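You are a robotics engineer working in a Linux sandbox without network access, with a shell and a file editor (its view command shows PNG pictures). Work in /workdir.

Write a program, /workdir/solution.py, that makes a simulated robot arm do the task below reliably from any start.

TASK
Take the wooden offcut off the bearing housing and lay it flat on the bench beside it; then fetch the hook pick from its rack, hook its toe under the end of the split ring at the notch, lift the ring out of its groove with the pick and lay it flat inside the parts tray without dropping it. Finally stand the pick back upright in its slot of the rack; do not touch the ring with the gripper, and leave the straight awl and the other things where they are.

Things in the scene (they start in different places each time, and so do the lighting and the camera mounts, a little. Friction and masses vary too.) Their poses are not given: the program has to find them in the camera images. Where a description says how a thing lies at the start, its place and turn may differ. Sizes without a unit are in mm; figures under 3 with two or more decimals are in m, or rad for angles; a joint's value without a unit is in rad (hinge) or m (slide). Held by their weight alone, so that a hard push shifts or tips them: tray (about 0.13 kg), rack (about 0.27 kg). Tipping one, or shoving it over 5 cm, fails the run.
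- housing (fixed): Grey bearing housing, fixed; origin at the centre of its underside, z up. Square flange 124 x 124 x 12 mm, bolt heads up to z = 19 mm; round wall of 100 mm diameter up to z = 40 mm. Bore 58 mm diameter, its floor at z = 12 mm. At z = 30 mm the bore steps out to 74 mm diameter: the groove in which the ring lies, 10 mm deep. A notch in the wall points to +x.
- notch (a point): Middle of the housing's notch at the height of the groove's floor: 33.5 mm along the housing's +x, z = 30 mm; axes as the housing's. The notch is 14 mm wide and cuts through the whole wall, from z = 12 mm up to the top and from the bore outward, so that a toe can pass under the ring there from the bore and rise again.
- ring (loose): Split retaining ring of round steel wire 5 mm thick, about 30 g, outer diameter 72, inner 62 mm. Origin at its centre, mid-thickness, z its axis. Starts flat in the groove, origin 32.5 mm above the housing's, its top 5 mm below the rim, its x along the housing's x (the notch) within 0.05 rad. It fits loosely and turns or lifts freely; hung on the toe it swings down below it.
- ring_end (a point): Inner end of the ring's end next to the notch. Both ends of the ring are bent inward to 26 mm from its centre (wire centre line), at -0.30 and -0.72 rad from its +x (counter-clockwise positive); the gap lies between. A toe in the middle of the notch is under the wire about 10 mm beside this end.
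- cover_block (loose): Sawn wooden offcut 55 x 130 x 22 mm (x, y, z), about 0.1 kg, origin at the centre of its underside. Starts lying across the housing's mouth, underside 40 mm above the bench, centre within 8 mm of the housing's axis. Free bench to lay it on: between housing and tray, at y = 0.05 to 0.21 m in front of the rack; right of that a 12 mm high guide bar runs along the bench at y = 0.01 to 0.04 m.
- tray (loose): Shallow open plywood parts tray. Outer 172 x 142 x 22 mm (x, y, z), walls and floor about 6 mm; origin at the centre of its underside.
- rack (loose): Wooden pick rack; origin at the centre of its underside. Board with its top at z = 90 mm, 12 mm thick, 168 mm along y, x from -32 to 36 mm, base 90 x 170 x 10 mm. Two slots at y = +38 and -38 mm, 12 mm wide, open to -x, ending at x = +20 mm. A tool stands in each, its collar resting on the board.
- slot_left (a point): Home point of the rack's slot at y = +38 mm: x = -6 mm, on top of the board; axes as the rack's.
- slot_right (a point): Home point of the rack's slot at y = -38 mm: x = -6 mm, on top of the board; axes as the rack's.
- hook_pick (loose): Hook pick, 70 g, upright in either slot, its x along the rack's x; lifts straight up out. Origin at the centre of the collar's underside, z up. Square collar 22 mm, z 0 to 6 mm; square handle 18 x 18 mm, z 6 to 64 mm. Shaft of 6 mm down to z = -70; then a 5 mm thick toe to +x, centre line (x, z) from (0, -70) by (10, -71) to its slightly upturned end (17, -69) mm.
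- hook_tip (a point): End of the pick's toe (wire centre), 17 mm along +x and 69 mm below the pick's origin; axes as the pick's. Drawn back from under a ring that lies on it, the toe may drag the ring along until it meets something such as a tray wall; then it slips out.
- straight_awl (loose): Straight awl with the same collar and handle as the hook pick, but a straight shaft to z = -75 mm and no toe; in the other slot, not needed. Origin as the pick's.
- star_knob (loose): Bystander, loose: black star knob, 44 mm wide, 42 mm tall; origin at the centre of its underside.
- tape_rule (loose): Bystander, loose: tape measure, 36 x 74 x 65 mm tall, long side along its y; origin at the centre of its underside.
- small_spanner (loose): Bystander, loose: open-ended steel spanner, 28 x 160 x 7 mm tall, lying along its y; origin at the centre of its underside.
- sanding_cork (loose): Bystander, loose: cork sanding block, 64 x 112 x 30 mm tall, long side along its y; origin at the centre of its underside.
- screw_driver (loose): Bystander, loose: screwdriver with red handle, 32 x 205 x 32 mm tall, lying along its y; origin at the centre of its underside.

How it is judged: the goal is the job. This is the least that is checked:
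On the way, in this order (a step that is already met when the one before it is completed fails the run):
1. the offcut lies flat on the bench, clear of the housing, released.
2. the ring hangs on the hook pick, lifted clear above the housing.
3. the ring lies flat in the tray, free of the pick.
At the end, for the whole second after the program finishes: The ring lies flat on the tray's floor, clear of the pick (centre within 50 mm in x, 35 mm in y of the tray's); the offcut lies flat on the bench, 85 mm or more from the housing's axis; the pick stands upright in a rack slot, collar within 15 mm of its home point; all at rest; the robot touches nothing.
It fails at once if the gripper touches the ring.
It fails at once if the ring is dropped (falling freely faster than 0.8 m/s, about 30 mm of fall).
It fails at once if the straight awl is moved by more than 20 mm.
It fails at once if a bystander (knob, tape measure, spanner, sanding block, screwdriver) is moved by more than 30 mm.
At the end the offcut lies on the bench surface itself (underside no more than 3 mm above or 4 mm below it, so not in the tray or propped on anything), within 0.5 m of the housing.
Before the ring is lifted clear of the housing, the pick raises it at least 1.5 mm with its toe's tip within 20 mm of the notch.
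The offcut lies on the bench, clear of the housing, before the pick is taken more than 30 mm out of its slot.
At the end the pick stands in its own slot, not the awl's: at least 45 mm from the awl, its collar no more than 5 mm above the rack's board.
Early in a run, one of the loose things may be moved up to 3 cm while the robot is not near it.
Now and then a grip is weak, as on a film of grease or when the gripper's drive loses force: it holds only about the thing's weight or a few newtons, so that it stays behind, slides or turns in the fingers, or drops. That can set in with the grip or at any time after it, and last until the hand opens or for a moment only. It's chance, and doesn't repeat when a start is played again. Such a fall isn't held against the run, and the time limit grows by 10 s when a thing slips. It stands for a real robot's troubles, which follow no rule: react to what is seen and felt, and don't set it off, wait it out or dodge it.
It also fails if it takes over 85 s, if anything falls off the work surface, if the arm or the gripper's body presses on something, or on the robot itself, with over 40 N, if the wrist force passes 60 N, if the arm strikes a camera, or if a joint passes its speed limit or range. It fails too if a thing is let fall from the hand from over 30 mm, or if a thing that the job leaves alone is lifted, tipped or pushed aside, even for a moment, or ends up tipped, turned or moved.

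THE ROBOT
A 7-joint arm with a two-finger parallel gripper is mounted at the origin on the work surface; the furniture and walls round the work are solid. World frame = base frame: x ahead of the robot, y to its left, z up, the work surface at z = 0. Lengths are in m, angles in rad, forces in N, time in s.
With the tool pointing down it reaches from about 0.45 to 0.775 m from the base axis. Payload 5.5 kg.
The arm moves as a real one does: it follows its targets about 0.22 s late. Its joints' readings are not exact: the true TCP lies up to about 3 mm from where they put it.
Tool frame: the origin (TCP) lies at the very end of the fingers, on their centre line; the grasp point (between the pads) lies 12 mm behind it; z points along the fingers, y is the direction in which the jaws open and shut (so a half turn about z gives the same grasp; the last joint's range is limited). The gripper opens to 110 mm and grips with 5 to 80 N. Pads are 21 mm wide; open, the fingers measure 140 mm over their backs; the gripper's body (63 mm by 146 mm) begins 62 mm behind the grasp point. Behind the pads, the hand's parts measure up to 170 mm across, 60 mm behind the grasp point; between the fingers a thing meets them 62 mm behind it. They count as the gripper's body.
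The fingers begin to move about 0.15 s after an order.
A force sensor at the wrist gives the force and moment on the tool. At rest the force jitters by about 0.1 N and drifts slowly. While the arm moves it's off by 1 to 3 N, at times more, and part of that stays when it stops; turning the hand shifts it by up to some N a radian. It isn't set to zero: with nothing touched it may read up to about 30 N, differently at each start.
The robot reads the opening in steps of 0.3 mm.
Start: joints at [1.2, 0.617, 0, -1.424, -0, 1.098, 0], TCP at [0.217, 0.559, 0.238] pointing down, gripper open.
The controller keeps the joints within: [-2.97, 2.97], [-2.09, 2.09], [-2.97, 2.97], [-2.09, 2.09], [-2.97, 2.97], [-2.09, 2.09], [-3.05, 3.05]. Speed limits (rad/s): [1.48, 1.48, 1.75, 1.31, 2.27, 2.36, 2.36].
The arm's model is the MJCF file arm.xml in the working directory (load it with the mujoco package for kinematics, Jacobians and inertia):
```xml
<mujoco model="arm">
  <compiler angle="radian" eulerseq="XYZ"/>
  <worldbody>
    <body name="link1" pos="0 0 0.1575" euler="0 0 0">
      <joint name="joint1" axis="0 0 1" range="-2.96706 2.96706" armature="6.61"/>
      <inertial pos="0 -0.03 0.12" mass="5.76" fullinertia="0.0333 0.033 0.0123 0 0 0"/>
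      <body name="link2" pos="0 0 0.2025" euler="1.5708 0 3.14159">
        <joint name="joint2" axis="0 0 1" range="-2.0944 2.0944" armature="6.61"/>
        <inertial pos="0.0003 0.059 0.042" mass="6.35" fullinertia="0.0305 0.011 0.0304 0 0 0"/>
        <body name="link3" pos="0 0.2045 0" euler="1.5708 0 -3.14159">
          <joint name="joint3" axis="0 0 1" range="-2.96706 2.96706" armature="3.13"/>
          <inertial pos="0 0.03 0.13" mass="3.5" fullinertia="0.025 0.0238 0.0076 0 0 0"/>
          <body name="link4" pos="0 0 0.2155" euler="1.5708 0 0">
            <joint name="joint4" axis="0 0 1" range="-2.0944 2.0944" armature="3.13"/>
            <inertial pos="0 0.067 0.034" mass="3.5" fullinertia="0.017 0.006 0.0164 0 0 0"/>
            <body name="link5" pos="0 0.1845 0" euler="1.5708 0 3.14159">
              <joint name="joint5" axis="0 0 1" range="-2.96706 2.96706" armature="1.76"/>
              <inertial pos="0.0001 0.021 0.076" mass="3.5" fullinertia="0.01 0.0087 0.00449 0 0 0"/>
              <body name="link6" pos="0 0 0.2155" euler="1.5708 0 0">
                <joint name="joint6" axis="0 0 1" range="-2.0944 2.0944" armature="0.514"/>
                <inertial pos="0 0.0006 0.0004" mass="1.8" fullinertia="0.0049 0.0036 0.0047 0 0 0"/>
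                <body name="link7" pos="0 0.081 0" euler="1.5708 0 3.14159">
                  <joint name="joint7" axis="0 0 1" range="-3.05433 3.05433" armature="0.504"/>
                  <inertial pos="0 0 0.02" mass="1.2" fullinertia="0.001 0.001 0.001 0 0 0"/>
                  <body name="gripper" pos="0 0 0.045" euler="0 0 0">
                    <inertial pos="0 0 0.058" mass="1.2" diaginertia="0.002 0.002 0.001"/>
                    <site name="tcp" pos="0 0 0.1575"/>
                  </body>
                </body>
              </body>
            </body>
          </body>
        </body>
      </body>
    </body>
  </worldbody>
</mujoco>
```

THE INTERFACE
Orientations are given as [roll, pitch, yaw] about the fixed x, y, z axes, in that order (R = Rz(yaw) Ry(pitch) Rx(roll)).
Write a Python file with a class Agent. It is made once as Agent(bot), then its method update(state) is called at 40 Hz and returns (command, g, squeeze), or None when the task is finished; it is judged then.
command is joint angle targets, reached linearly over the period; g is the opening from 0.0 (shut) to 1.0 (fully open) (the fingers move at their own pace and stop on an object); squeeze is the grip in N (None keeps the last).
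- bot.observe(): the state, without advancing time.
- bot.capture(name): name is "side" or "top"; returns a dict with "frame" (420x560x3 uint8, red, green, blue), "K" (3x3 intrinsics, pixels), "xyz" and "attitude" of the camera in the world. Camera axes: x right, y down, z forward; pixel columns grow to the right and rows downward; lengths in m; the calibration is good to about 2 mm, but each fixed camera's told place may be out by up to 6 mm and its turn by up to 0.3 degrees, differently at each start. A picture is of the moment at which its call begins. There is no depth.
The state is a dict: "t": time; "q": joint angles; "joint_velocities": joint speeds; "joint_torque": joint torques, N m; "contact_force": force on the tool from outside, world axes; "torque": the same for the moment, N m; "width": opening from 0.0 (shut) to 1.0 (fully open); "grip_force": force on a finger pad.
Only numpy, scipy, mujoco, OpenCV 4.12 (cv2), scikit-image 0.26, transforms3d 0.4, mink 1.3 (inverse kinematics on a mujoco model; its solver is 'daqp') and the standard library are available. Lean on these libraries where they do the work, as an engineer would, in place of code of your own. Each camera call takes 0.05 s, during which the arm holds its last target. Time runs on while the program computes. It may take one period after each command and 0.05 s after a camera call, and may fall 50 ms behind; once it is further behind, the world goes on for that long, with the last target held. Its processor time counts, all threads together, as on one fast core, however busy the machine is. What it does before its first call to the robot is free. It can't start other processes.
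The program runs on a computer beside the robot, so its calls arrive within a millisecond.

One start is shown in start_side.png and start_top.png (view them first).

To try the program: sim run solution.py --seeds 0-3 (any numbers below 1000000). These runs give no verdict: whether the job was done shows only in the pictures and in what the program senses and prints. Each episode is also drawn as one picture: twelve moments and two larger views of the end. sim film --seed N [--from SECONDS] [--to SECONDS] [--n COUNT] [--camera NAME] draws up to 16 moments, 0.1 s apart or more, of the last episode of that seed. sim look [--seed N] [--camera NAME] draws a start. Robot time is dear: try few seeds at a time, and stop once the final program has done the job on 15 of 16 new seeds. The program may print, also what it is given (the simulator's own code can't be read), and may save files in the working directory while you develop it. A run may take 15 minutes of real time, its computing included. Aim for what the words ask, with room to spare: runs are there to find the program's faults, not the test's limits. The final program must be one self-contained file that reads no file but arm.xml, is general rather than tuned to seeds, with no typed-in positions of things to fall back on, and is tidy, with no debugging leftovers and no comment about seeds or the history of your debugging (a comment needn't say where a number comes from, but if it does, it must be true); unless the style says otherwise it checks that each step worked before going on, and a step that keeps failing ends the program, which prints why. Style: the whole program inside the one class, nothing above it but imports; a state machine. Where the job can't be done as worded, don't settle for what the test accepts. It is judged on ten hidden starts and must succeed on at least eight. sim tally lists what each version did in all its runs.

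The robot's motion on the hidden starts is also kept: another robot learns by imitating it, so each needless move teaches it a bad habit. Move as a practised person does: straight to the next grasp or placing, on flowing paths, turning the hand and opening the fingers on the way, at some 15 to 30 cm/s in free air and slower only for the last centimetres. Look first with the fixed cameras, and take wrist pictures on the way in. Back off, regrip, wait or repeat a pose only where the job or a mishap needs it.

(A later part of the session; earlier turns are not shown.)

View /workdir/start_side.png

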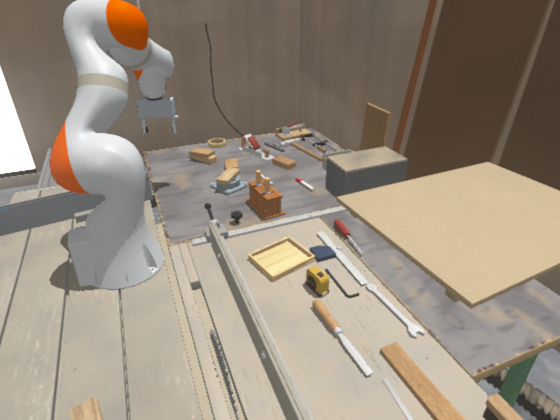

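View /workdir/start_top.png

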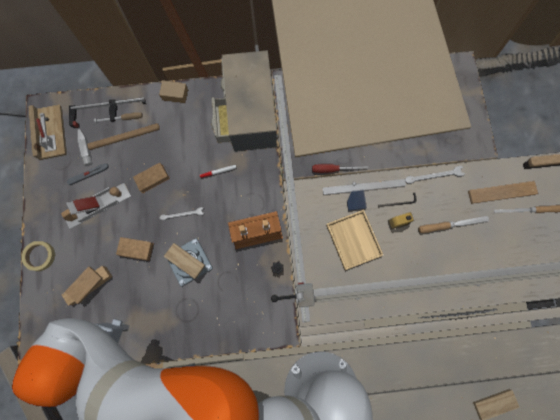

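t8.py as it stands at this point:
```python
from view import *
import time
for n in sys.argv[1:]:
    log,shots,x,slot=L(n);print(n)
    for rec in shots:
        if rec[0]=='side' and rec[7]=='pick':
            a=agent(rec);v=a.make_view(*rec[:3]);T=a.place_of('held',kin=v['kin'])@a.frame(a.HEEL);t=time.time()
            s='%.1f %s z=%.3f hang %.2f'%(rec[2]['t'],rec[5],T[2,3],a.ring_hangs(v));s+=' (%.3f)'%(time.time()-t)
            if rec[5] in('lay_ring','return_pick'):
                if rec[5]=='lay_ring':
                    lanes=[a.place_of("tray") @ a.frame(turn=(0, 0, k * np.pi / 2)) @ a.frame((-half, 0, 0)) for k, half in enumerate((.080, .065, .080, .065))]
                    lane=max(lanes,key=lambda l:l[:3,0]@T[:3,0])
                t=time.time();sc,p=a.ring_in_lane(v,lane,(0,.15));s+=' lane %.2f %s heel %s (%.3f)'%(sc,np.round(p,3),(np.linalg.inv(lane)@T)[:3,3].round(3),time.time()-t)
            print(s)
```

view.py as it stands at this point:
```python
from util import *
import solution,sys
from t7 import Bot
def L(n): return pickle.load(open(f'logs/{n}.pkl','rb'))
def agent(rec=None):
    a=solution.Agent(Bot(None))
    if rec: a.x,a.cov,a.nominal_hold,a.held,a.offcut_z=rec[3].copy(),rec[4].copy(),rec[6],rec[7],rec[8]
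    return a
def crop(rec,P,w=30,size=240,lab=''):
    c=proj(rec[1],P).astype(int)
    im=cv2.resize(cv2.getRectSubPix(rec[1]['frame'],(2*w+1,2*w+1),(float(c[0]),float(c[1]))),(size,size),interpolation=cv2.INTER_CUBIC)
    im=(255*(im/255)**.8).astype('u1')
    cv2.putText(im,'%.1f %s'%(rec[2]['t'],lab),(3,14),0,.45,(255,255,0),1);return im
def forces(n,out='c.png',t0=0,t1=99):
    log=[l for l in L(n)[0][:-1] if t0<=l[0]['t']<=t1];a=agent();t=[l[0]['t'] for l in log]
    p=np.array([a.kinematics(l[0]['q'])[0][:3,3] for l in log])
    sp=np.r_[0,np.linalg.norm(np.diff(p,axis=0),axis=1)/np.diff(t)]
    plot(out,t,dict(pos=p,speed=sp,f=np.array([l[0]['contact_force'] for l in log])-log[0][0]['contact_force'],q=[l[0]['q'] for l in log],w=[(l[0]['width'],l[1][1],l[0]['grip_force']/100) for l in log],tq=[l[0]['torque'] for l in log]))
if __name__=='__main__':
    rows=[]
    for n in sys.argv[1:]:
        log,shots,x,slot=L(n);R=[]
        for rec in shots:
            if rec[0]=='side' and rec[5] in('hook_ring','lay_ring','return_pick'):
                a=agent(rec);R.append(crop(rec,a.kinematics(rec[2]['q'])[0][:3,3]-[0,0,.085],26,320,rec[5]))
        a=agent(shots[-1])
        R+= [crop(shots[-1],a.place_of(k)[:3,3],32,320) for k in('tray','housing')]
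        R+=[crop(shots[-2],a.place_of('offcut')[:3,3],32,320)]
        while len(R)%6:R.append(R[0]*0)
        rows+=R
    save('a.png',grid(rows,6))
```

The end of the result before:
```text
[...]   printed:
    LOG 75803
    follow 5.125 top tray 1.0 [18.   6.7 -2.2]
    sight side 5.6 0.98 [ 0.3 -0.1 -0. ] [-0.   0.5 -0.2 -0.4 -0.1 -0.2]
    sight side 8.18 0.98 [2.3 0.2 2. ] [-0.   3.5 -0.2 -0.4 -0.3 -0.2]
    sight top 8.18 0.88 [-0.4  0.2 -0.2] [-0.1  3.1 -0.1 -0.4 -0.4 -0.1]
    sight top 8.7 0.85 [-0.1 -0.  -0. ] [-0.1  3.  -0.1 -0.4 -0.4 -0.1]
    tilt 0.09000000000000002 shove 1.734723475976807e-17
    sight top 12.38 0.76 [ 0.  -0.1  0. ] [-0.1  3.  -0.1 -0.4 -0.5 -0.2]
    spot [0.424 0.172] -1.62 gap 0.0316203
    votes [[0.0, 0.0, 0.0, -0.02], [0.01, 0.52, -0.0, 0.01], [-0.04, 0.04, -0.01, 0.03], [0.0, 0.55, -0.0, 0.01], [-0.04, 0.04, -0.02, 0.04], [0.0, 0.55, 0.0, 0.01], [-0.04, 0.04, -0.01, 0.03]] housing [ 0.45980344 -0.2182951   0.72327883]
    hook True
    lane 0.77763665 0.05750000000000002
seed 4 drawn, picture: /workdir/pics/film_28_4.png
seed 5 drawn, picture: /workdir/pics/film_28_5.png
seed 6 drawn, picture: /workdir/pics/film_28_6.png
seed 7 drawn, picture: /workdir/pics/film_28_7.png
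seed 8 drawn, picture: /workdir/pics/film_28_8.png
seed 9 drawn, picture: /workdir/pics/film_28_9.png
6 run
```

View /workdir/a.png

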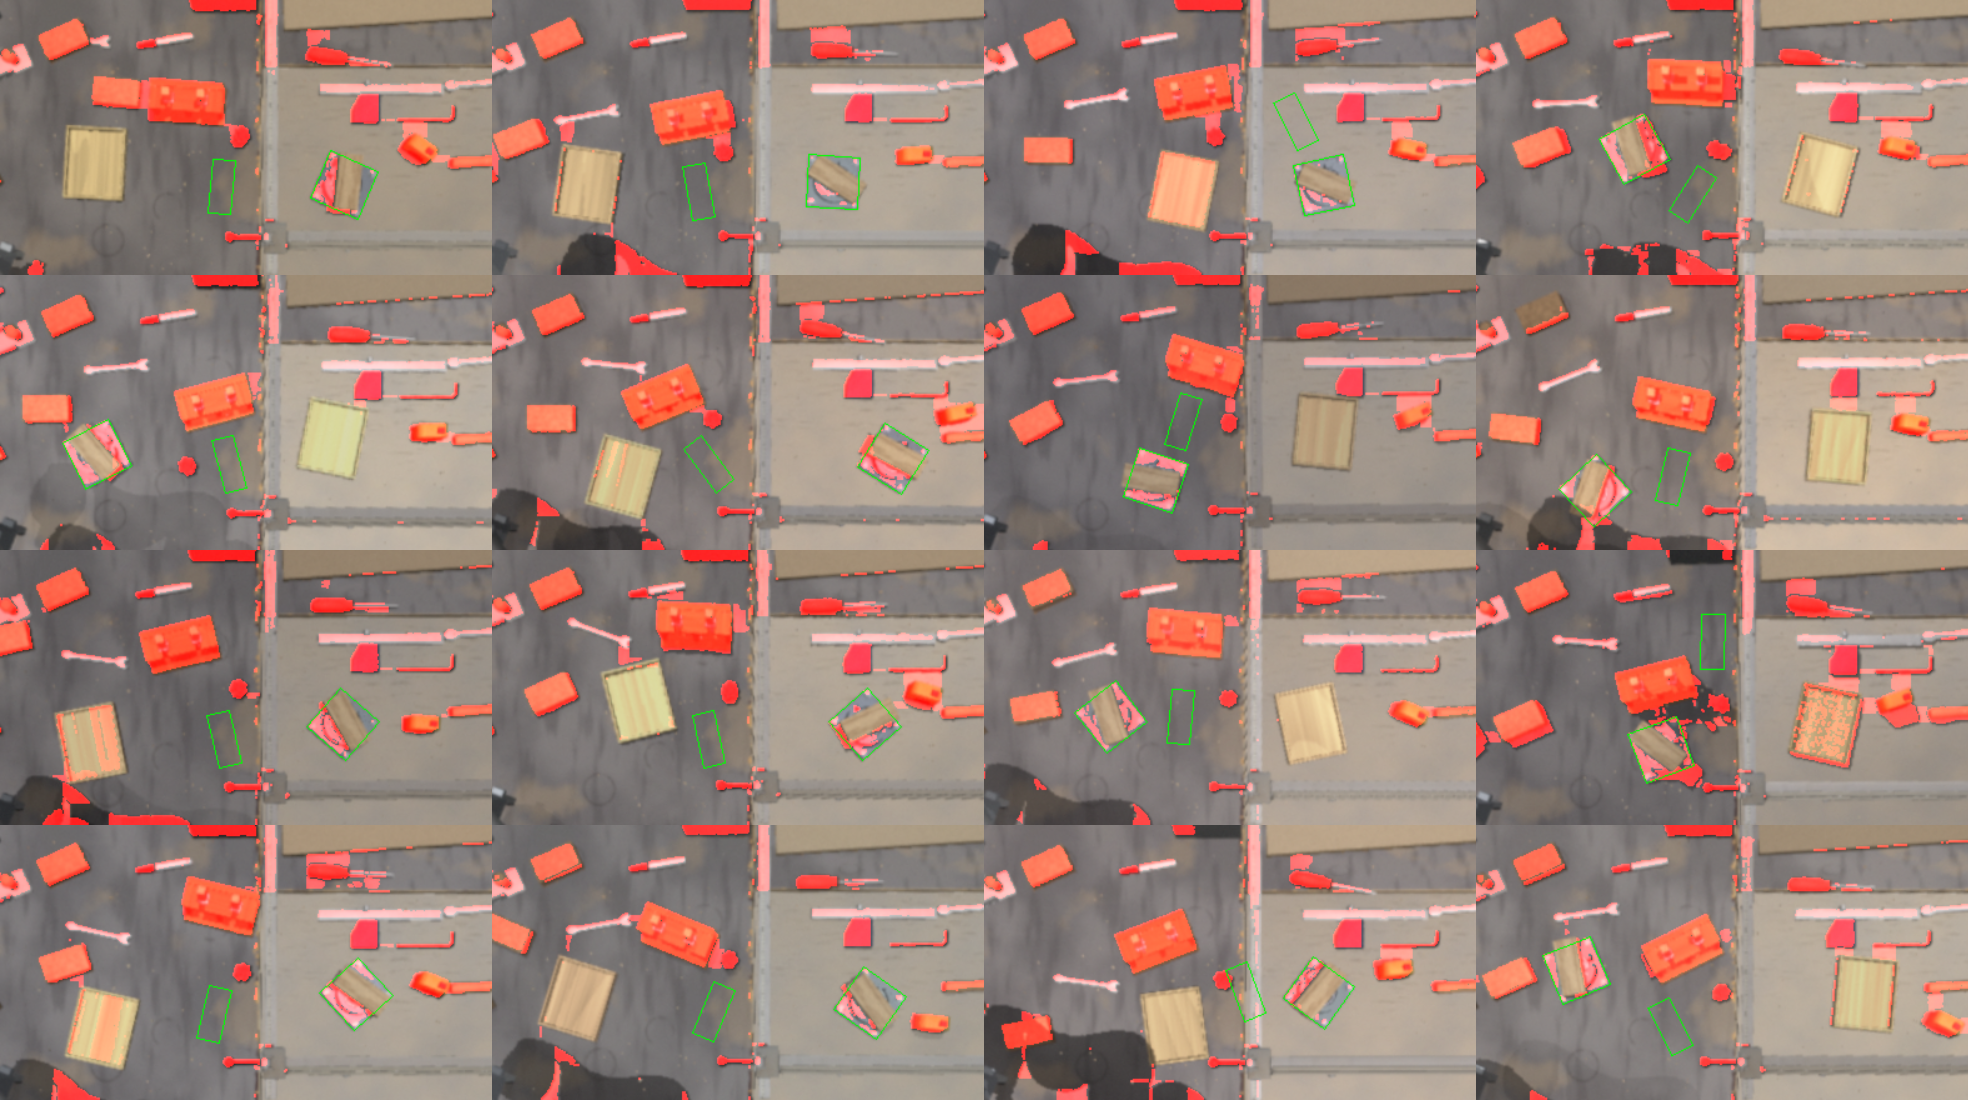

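```bash
cd /workdir; python - <<'E'
s=open('view.py').read()
s=s.replace("26,320,rec[5]","26,200,rec[5]").replace("32,320)","32,200)").replace("%6:","%10:").replace("grid(rows,6)","grid(rows,10)")
s=s.replace("R+= [crop(shots[-1],a.place_of(k)[:3,3],32,200) for k in('tray','housing')]","R+= [crop(shots[-k],a.place_of('tray')[:3,3],30,200,n) for k in(1,2)]")
s=s.replace("if rec[0]=='side' and rec[5] in('hook_ring','lay_ring','return_pick'):","if rec[0]=='side' and rec[5] in('hook_ring','lay_ring','return_pick') and rec is not [r for r in shots if r[5]=='hook_ring'][0]:")
open('view.py','w').write(s)
E
python view.py 16140 78785 84220 79329 12832 75803;python t8.py 16140 78785 84220 79329 12832 75803 | grep -v grasp_pick
```

View /workdir/a.png

```text
16140
17.2 hook_ring z=0.112 hang 0.58 (0.004)
20.1 hook_ring z=0.100 hang 0.59 (0.004)
23.1 lay_ring z=0.141 hang 0.72 (0.005) lane 0.07 [ 0.083 -0.003  0.15 ] heel [-0.051  0.006  0.141] (0.009)
26.3 lay_ring z=0.014 hang 0.28 (0.004) lane 0.96 [ 0.055 -0.     0.15 ] heel [0.08  0.    0.014] (0.009)
26.9 lay_ring z=0.013 hang 0.39 (0.004) lane 0.97 [ 0.035 -0.003  0.   ] heel [0.04  0.    0.013] (0.009)
28.5 return_pick z=0.172 hang 0.37 (0.004) lane 0.97 [ 0.035 -0.003  0.   ] heel [-0.156  0.02   0.172] (0.009)
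78785
22.1 hook_ring z=0.094 hang 0.25 (0.004)
24.9 hook_ring z=0.100 hang 0.50 (0.004)
28.8 lay_ring z=0.117 hang 0.93 (0.004) lane 0.20 [ 0.043 -0.006  0.15 ] heel [-0.026 -0.053  0.117] (0.009)
31.9 lay_ring z=0.014 hang 0.71 (0.004) lane 0.96 [ 0.055 -0.     0.15 ] heel [ 0.08  -0.     0.014] (0.009)
32.5 lay_ring z=0.013 hang 0.51 (0.004) lane 0.65 [ 0.038 -0.003  0.   ] heel [ 0.04  -0.     0.013] (0.009)
34.0 return_pick z=0.173 hang 0.30 (0.004) lane 0.48 [ 0.038 -0.003  0.   ] heel [ 0.046 -0.164  0.173] (0.008)
84220
17.6 hook_ring z=0.109 hang 0.38 (0.004)
20.4 hook_ring z=0.100 hang 0.50 (0.004)
22.4 lay_ring z=0.119 hang 0.66 (0.004) lane 0.07 [0.093 0.012 0.15 ] heel [-0.056 -0.008  0.119] (0.009)
25.5 lay_ring z=0.014 hang 0.44 (0.004) lane 0.98 [ 0.058 -0.     0.15 ] heel [0.08  0.    0.014] (0.009)
26.1 lay_ring z=0.013 hang 0.40 (0.004) lane 0.96 [ 0.035 -0.     0.   ] heel [0.043 0.    0.013] (0.009)
27.7 return_pick z=0.172 hang 0.50 (0.004) lane 0.98 [ 0.032 -0.     0.   ] heel [-0.133  0.096  0.172] (0.009)
79329
20.7 hook_ring z=0.100 hang 0.28 (0.004)
23.6 hook_ring z=0.100 hang 0.53 (0.004)
27.3 lay_ring z=0.117 hang 0.87 (0.004) lane 0.31 [0.04  0.006 0.15 ] heel [ 0.038 -0.048  0.117] (0.008)
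30.4 lay_ring z=0.014 hang 0.42 (0.004) lane 0.79 [ 0.05 -0.    0.15] heel [0.08  0.    0.014] (0.009)
31.1 lay_ring z=0.013 hang 0.45 (0.004) lane 0.74 [ 0.032 -0.     0.   ] heel [0.036 0.    0.013] (0.008)
33.0 return_pick z=0.173 hang 0.52 (0.004) lane 0.60 [0.038 0.012 0.   ] heel [ 0.244 -0.18   0.173] (0.009)
12832
16.9 hook_ring z=0.116 hang 0.31 (0.004)
19.8 hook_ring z=0.100 hang 0.48 (0.004)
23.5 lay_ring z=0.127 hang 0.72 (0.004) lane 0.08 [0.1   0.015 0.15 ] heel [0.031 0.051 0.127] (0.009)
26.6 lay_ring z=0.014 hang 0.40 (0.004) lane 0.79 [ 0.058 -0.     0.15 ] heel [ 0.08  -0.     0.014] (0.009)
27.2 lay_ring z=0.013 hang 0.37 (0.004) lane 0.76 [ 0.038 -0.     0.   ] heel [ 0.043 -0.     0.013] (0.008)
29.6 return_pick z=0.178 hang 0.35 (0.004) lane 0.93 [0.038 0.003 0.   ] heel [0.137 0.383 0.178] (0.009)
75803
21.1 hook_ring z=0.098 hang 0.21 (0.004)
24.0 hook_ring z=0.100 hang 0.72 (0.004)
26.8 lay_ring z=0.117 hang 0.74 (0.004) lane 0.09 [ 0.058 -0.018  0.15 ] heel [-0.058  0.001  0.117] (0.009)
29.9 lay_ring z=0.014 hang 0.54 (0.004) lane 0.78 [ 0.058 -0.003  0.15 ] heel [ 0.08  -0.     0.014] (0.009)
30.5 lay_ring z=0.014 hang 0.51 (0.004) lane 0.57 [ 0.035 -0.     0.   ] heel [ 0.043 -0.     0.014] (0.009)
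32.1 return_pick z=0.177 hang 0.55 (0.004) lane 0.50 [ 0.043 -0.003  0.   ] heel [-0.115 -0.085  0.177] (0.009)
```

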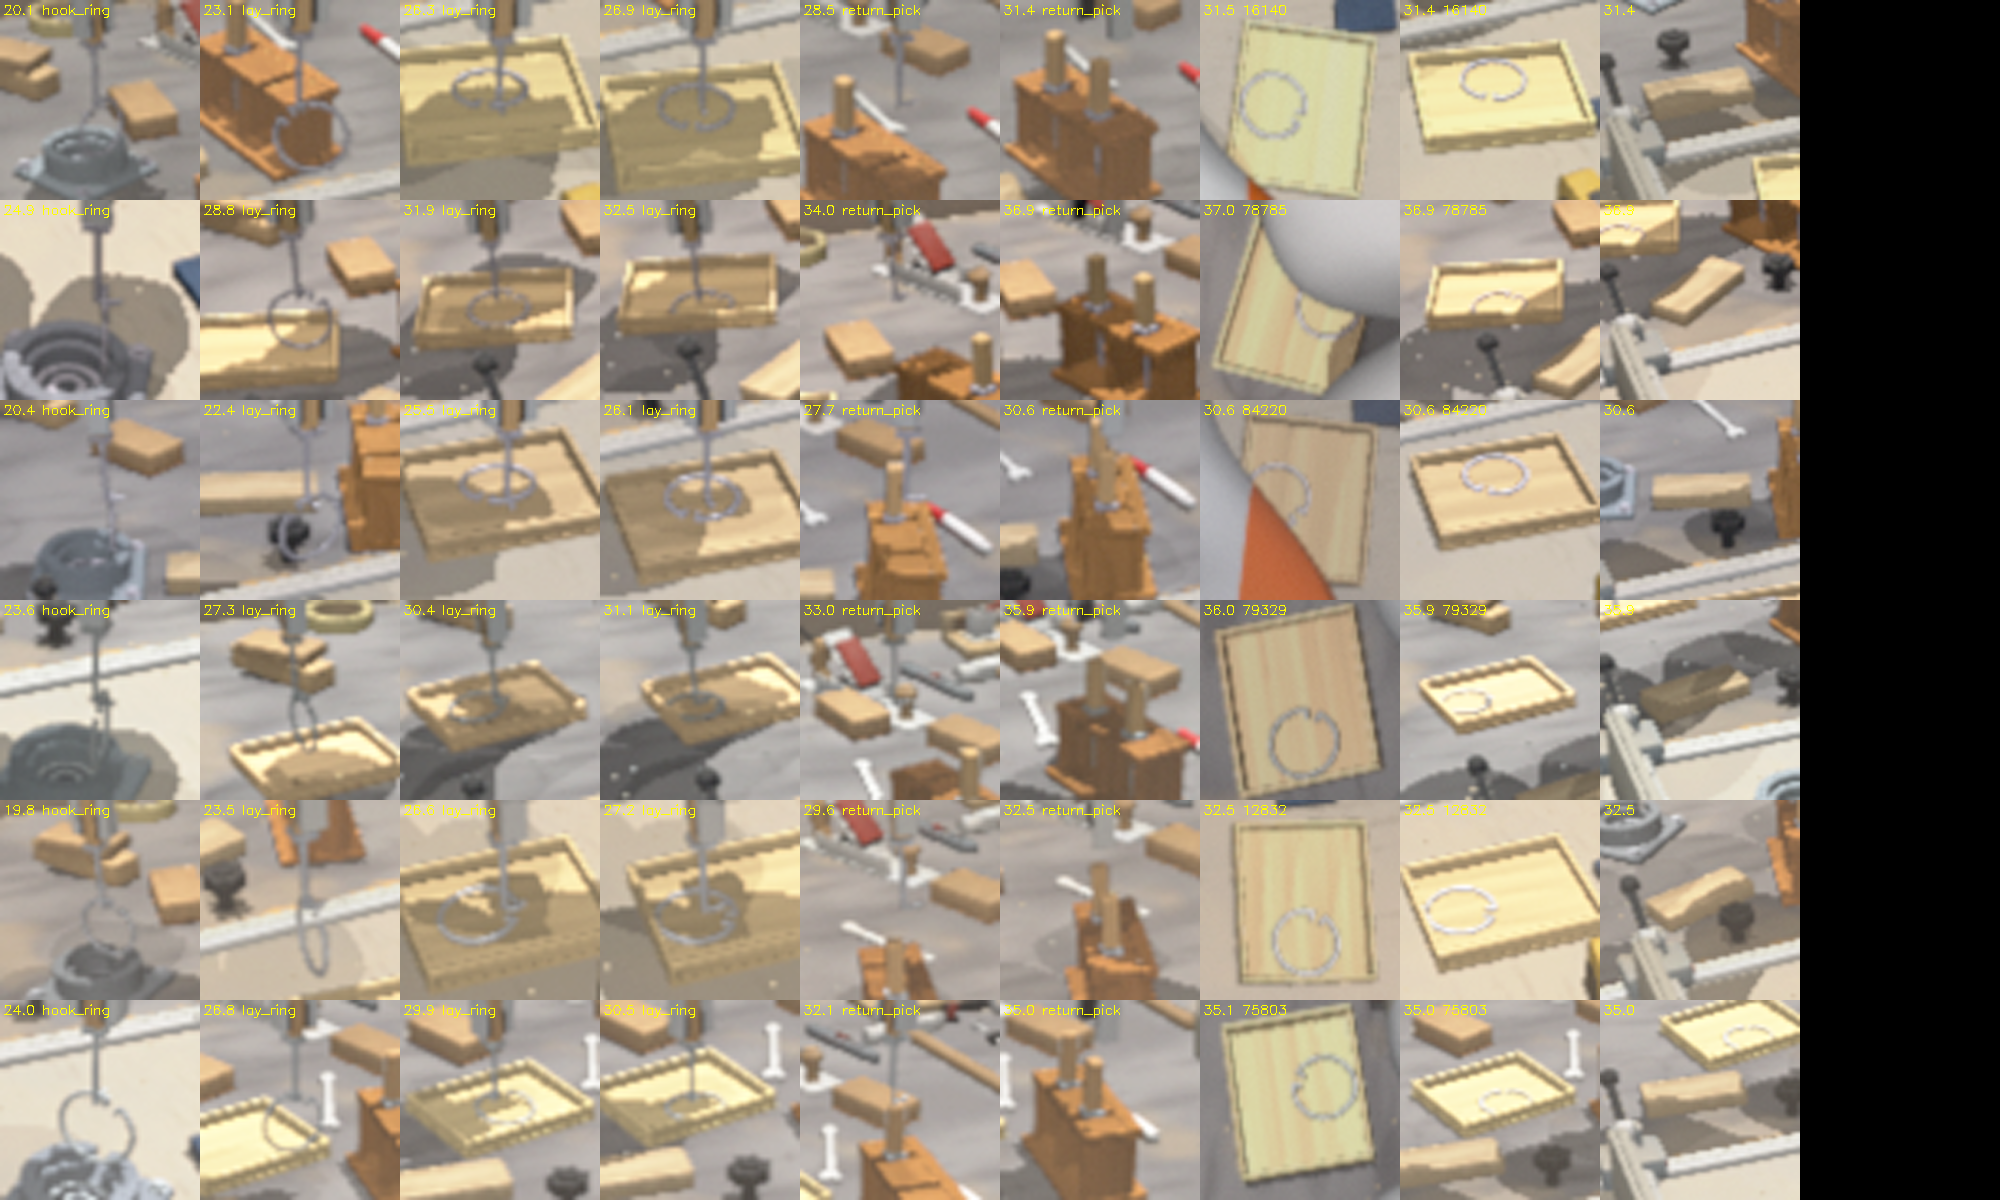

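```bash
cd /workdir; cat > t9.py <<'E'
from view import *
for n in sys.argv[1:]:
    log,shots,x,slot=L(n);log=log[:-1]
    s=n
    for st in('nudge_toe','hook_ring','lay_ring'):
        g=[(l[0]['grip_force'],l[0]['width']*110) for l in log if l[2]==st]
        if g: s+=' | %s g %.0f-%.0f w %.1f-%.1f'%(st[:4],*np.sort(np.array(g),0)[[0,-1]].T.ravel())
    for st in('nudge_toe','lay_offcut','hook_ring','lay_ring','return_pick'):
        f=np.array([l[0]['contact_force'] for l in log if l[2]==st][8:])
        if len(f): s+=' F%s %.1f'%(st[:5],np.linalg.norm(f-np.median(f,0),axis=1).max())
    a=agent(shots[-1]);sides=[r for r in shots if r[0]=='side'];v0=a.make_view(*sides[0][:3]);v1=a.make_view(*sides[-1][:3])
    s+=' rack %.0f'%(1e3*a.rack_shift(v0,v1))
    sh=np.arange(-.01,.0101,.0005)
    for i,sl in enumerate((a.RIGHT,a.LEFT)):
        s+=' %s %.1f'%('pick' if sl==slot else 'awl',1e3*sh[a.best_motion(v0,v1,a.home(sl),[a.HANDLE],[a.handles()[1-i]],[a.frame((d,0,0)) for d in sh])])
    print(s,'cpu max %.0f ms'%(1e3*max(l[3] for l in log[1:])))
E
python t9.py 44864 73567 83830 93721 16140 78785 84220 79329 12832 75803; python -c "
from view import *
forces('79329',t0=15)"
```

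View /workdir/c.png

```text
44864 | nudg g 30-30 w 54.7-54.7 | hook g 20-20 w 17.7-17.7 | lay_ g 20-20 w 17.7-17.7 Fnudge 2.5 Flay_o 4.1 Fhook_ 3.9 Flay_r 2.5 Fretur 3.3 rack -1 awl -0.5 pick -0.5 cpu max 31 ms
73567 | nudg g 30-30 w 54.7-54.7 | hook g 20-20 w 17.7-17.7 | lay_ g 20-20 w 17.7-17.7 Fnudge 2.5 Flay_o 3.7 Fhook_ 3.8 Flay_r 2.8 Fretur 3.5 rack 0 pick -1.0 awl 4.0 cpu max 33 ms
83830 | nudg g 10-30 w 54.7-54.7 | hook g 20-20 w 17.7-17.7 | lay_ g 20-20 w 17.7-17.7 Fnudge 7.3 Flay_o 20.2 Fhook_ 3.0 Flay_r 2.3 Fretur 3.3 rack 0 pick -0.5 awl 0.0 cpu max 34 ms
93721 | nudg g 30-30 w 54.7-54.7 | hook g 20-20 w 17.7-17.7 | lay_ g 20-20 w 17.7-17.7 Fnudge 2.4 Flay_o 2.7 Fhook_ 3.1 Flay_r 2.3 Fretur 33.2 rack 0 awl -0.5 pick -8.5 cpu max 33 ms
16140 | nudg g 30-30 w 54.7-54.7 | hook g 20-20 w 17.7-17.7 | lay_ g 20-20 w 17.7-17.7 Fnudge 2.4 Flay_o 2.7 Fhook_ 3.6 Flay_r 2.1 Fretur 3.0 rack 0 pick -0.5 awl -1.5 cpu max 31 ms
78785 | nudg g 30-30 w 54.7-54.7 | hook g 20-20 w 17.7-17.7 | lay_ g 20-20 w 17.7-17.7 Fnudge 3.0 Flay_o 4.2 Fhook_ 3.5 Flay_r 2.3 Fretur 4.5 rack 0 awl -0.5 pick -1.0 cpu max 34 ms
84220 | nudg g 30-30 w 54.7-54.7 | hook g 20-20 w 17.7-17.7 | lay_ g 20-20 w 17.7-17.7 Fnudge 3.0 Flay_o 3.3 Fhook_ 4.0 Flay_r 2.2 Fretur 2.9 rack 0 pick 0.0 awl -0.5 cpu max 30 ms
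79329 | nudg g 30-30 w 54.7-54.7 | hook g 20-20 w 17.7-17.7 | lay_ g 20-20 w 17.7-17.7 Fnudge 2.6 Flay_o 3.9 Fhook_ 2.7 Flay_r 2.1 Fretur 2.9 rack 0 awl -1.0 pick -0.5 cpu max 33 ms
12832 | nudg g 30-30 w 54.7-54.7 | hook g 20-20 w 17.7-17.7 | lay_ g 20-20 w 17.7-17.7 Fnudge 2.8 Flay_o 3.8 Fhook_ 2.8 Flay_r 2.1 Fretur 3.1 rack 0 awl 3.5 pick 0.0 cpu max 29 ms
75803 | nudg g 30-30 w 54.7-54.7 | hook g 20-20 w 17.7-17.7 | lay_ g 20-20 w 17.7-17.7 Fnudge 3.0 Flay_o 2.7 Fhook_ 3.8 Flay_r 2.5 Fretur 2.6 rack 0 pick -0.5 awl 0.0 cpu max 36 ms
```

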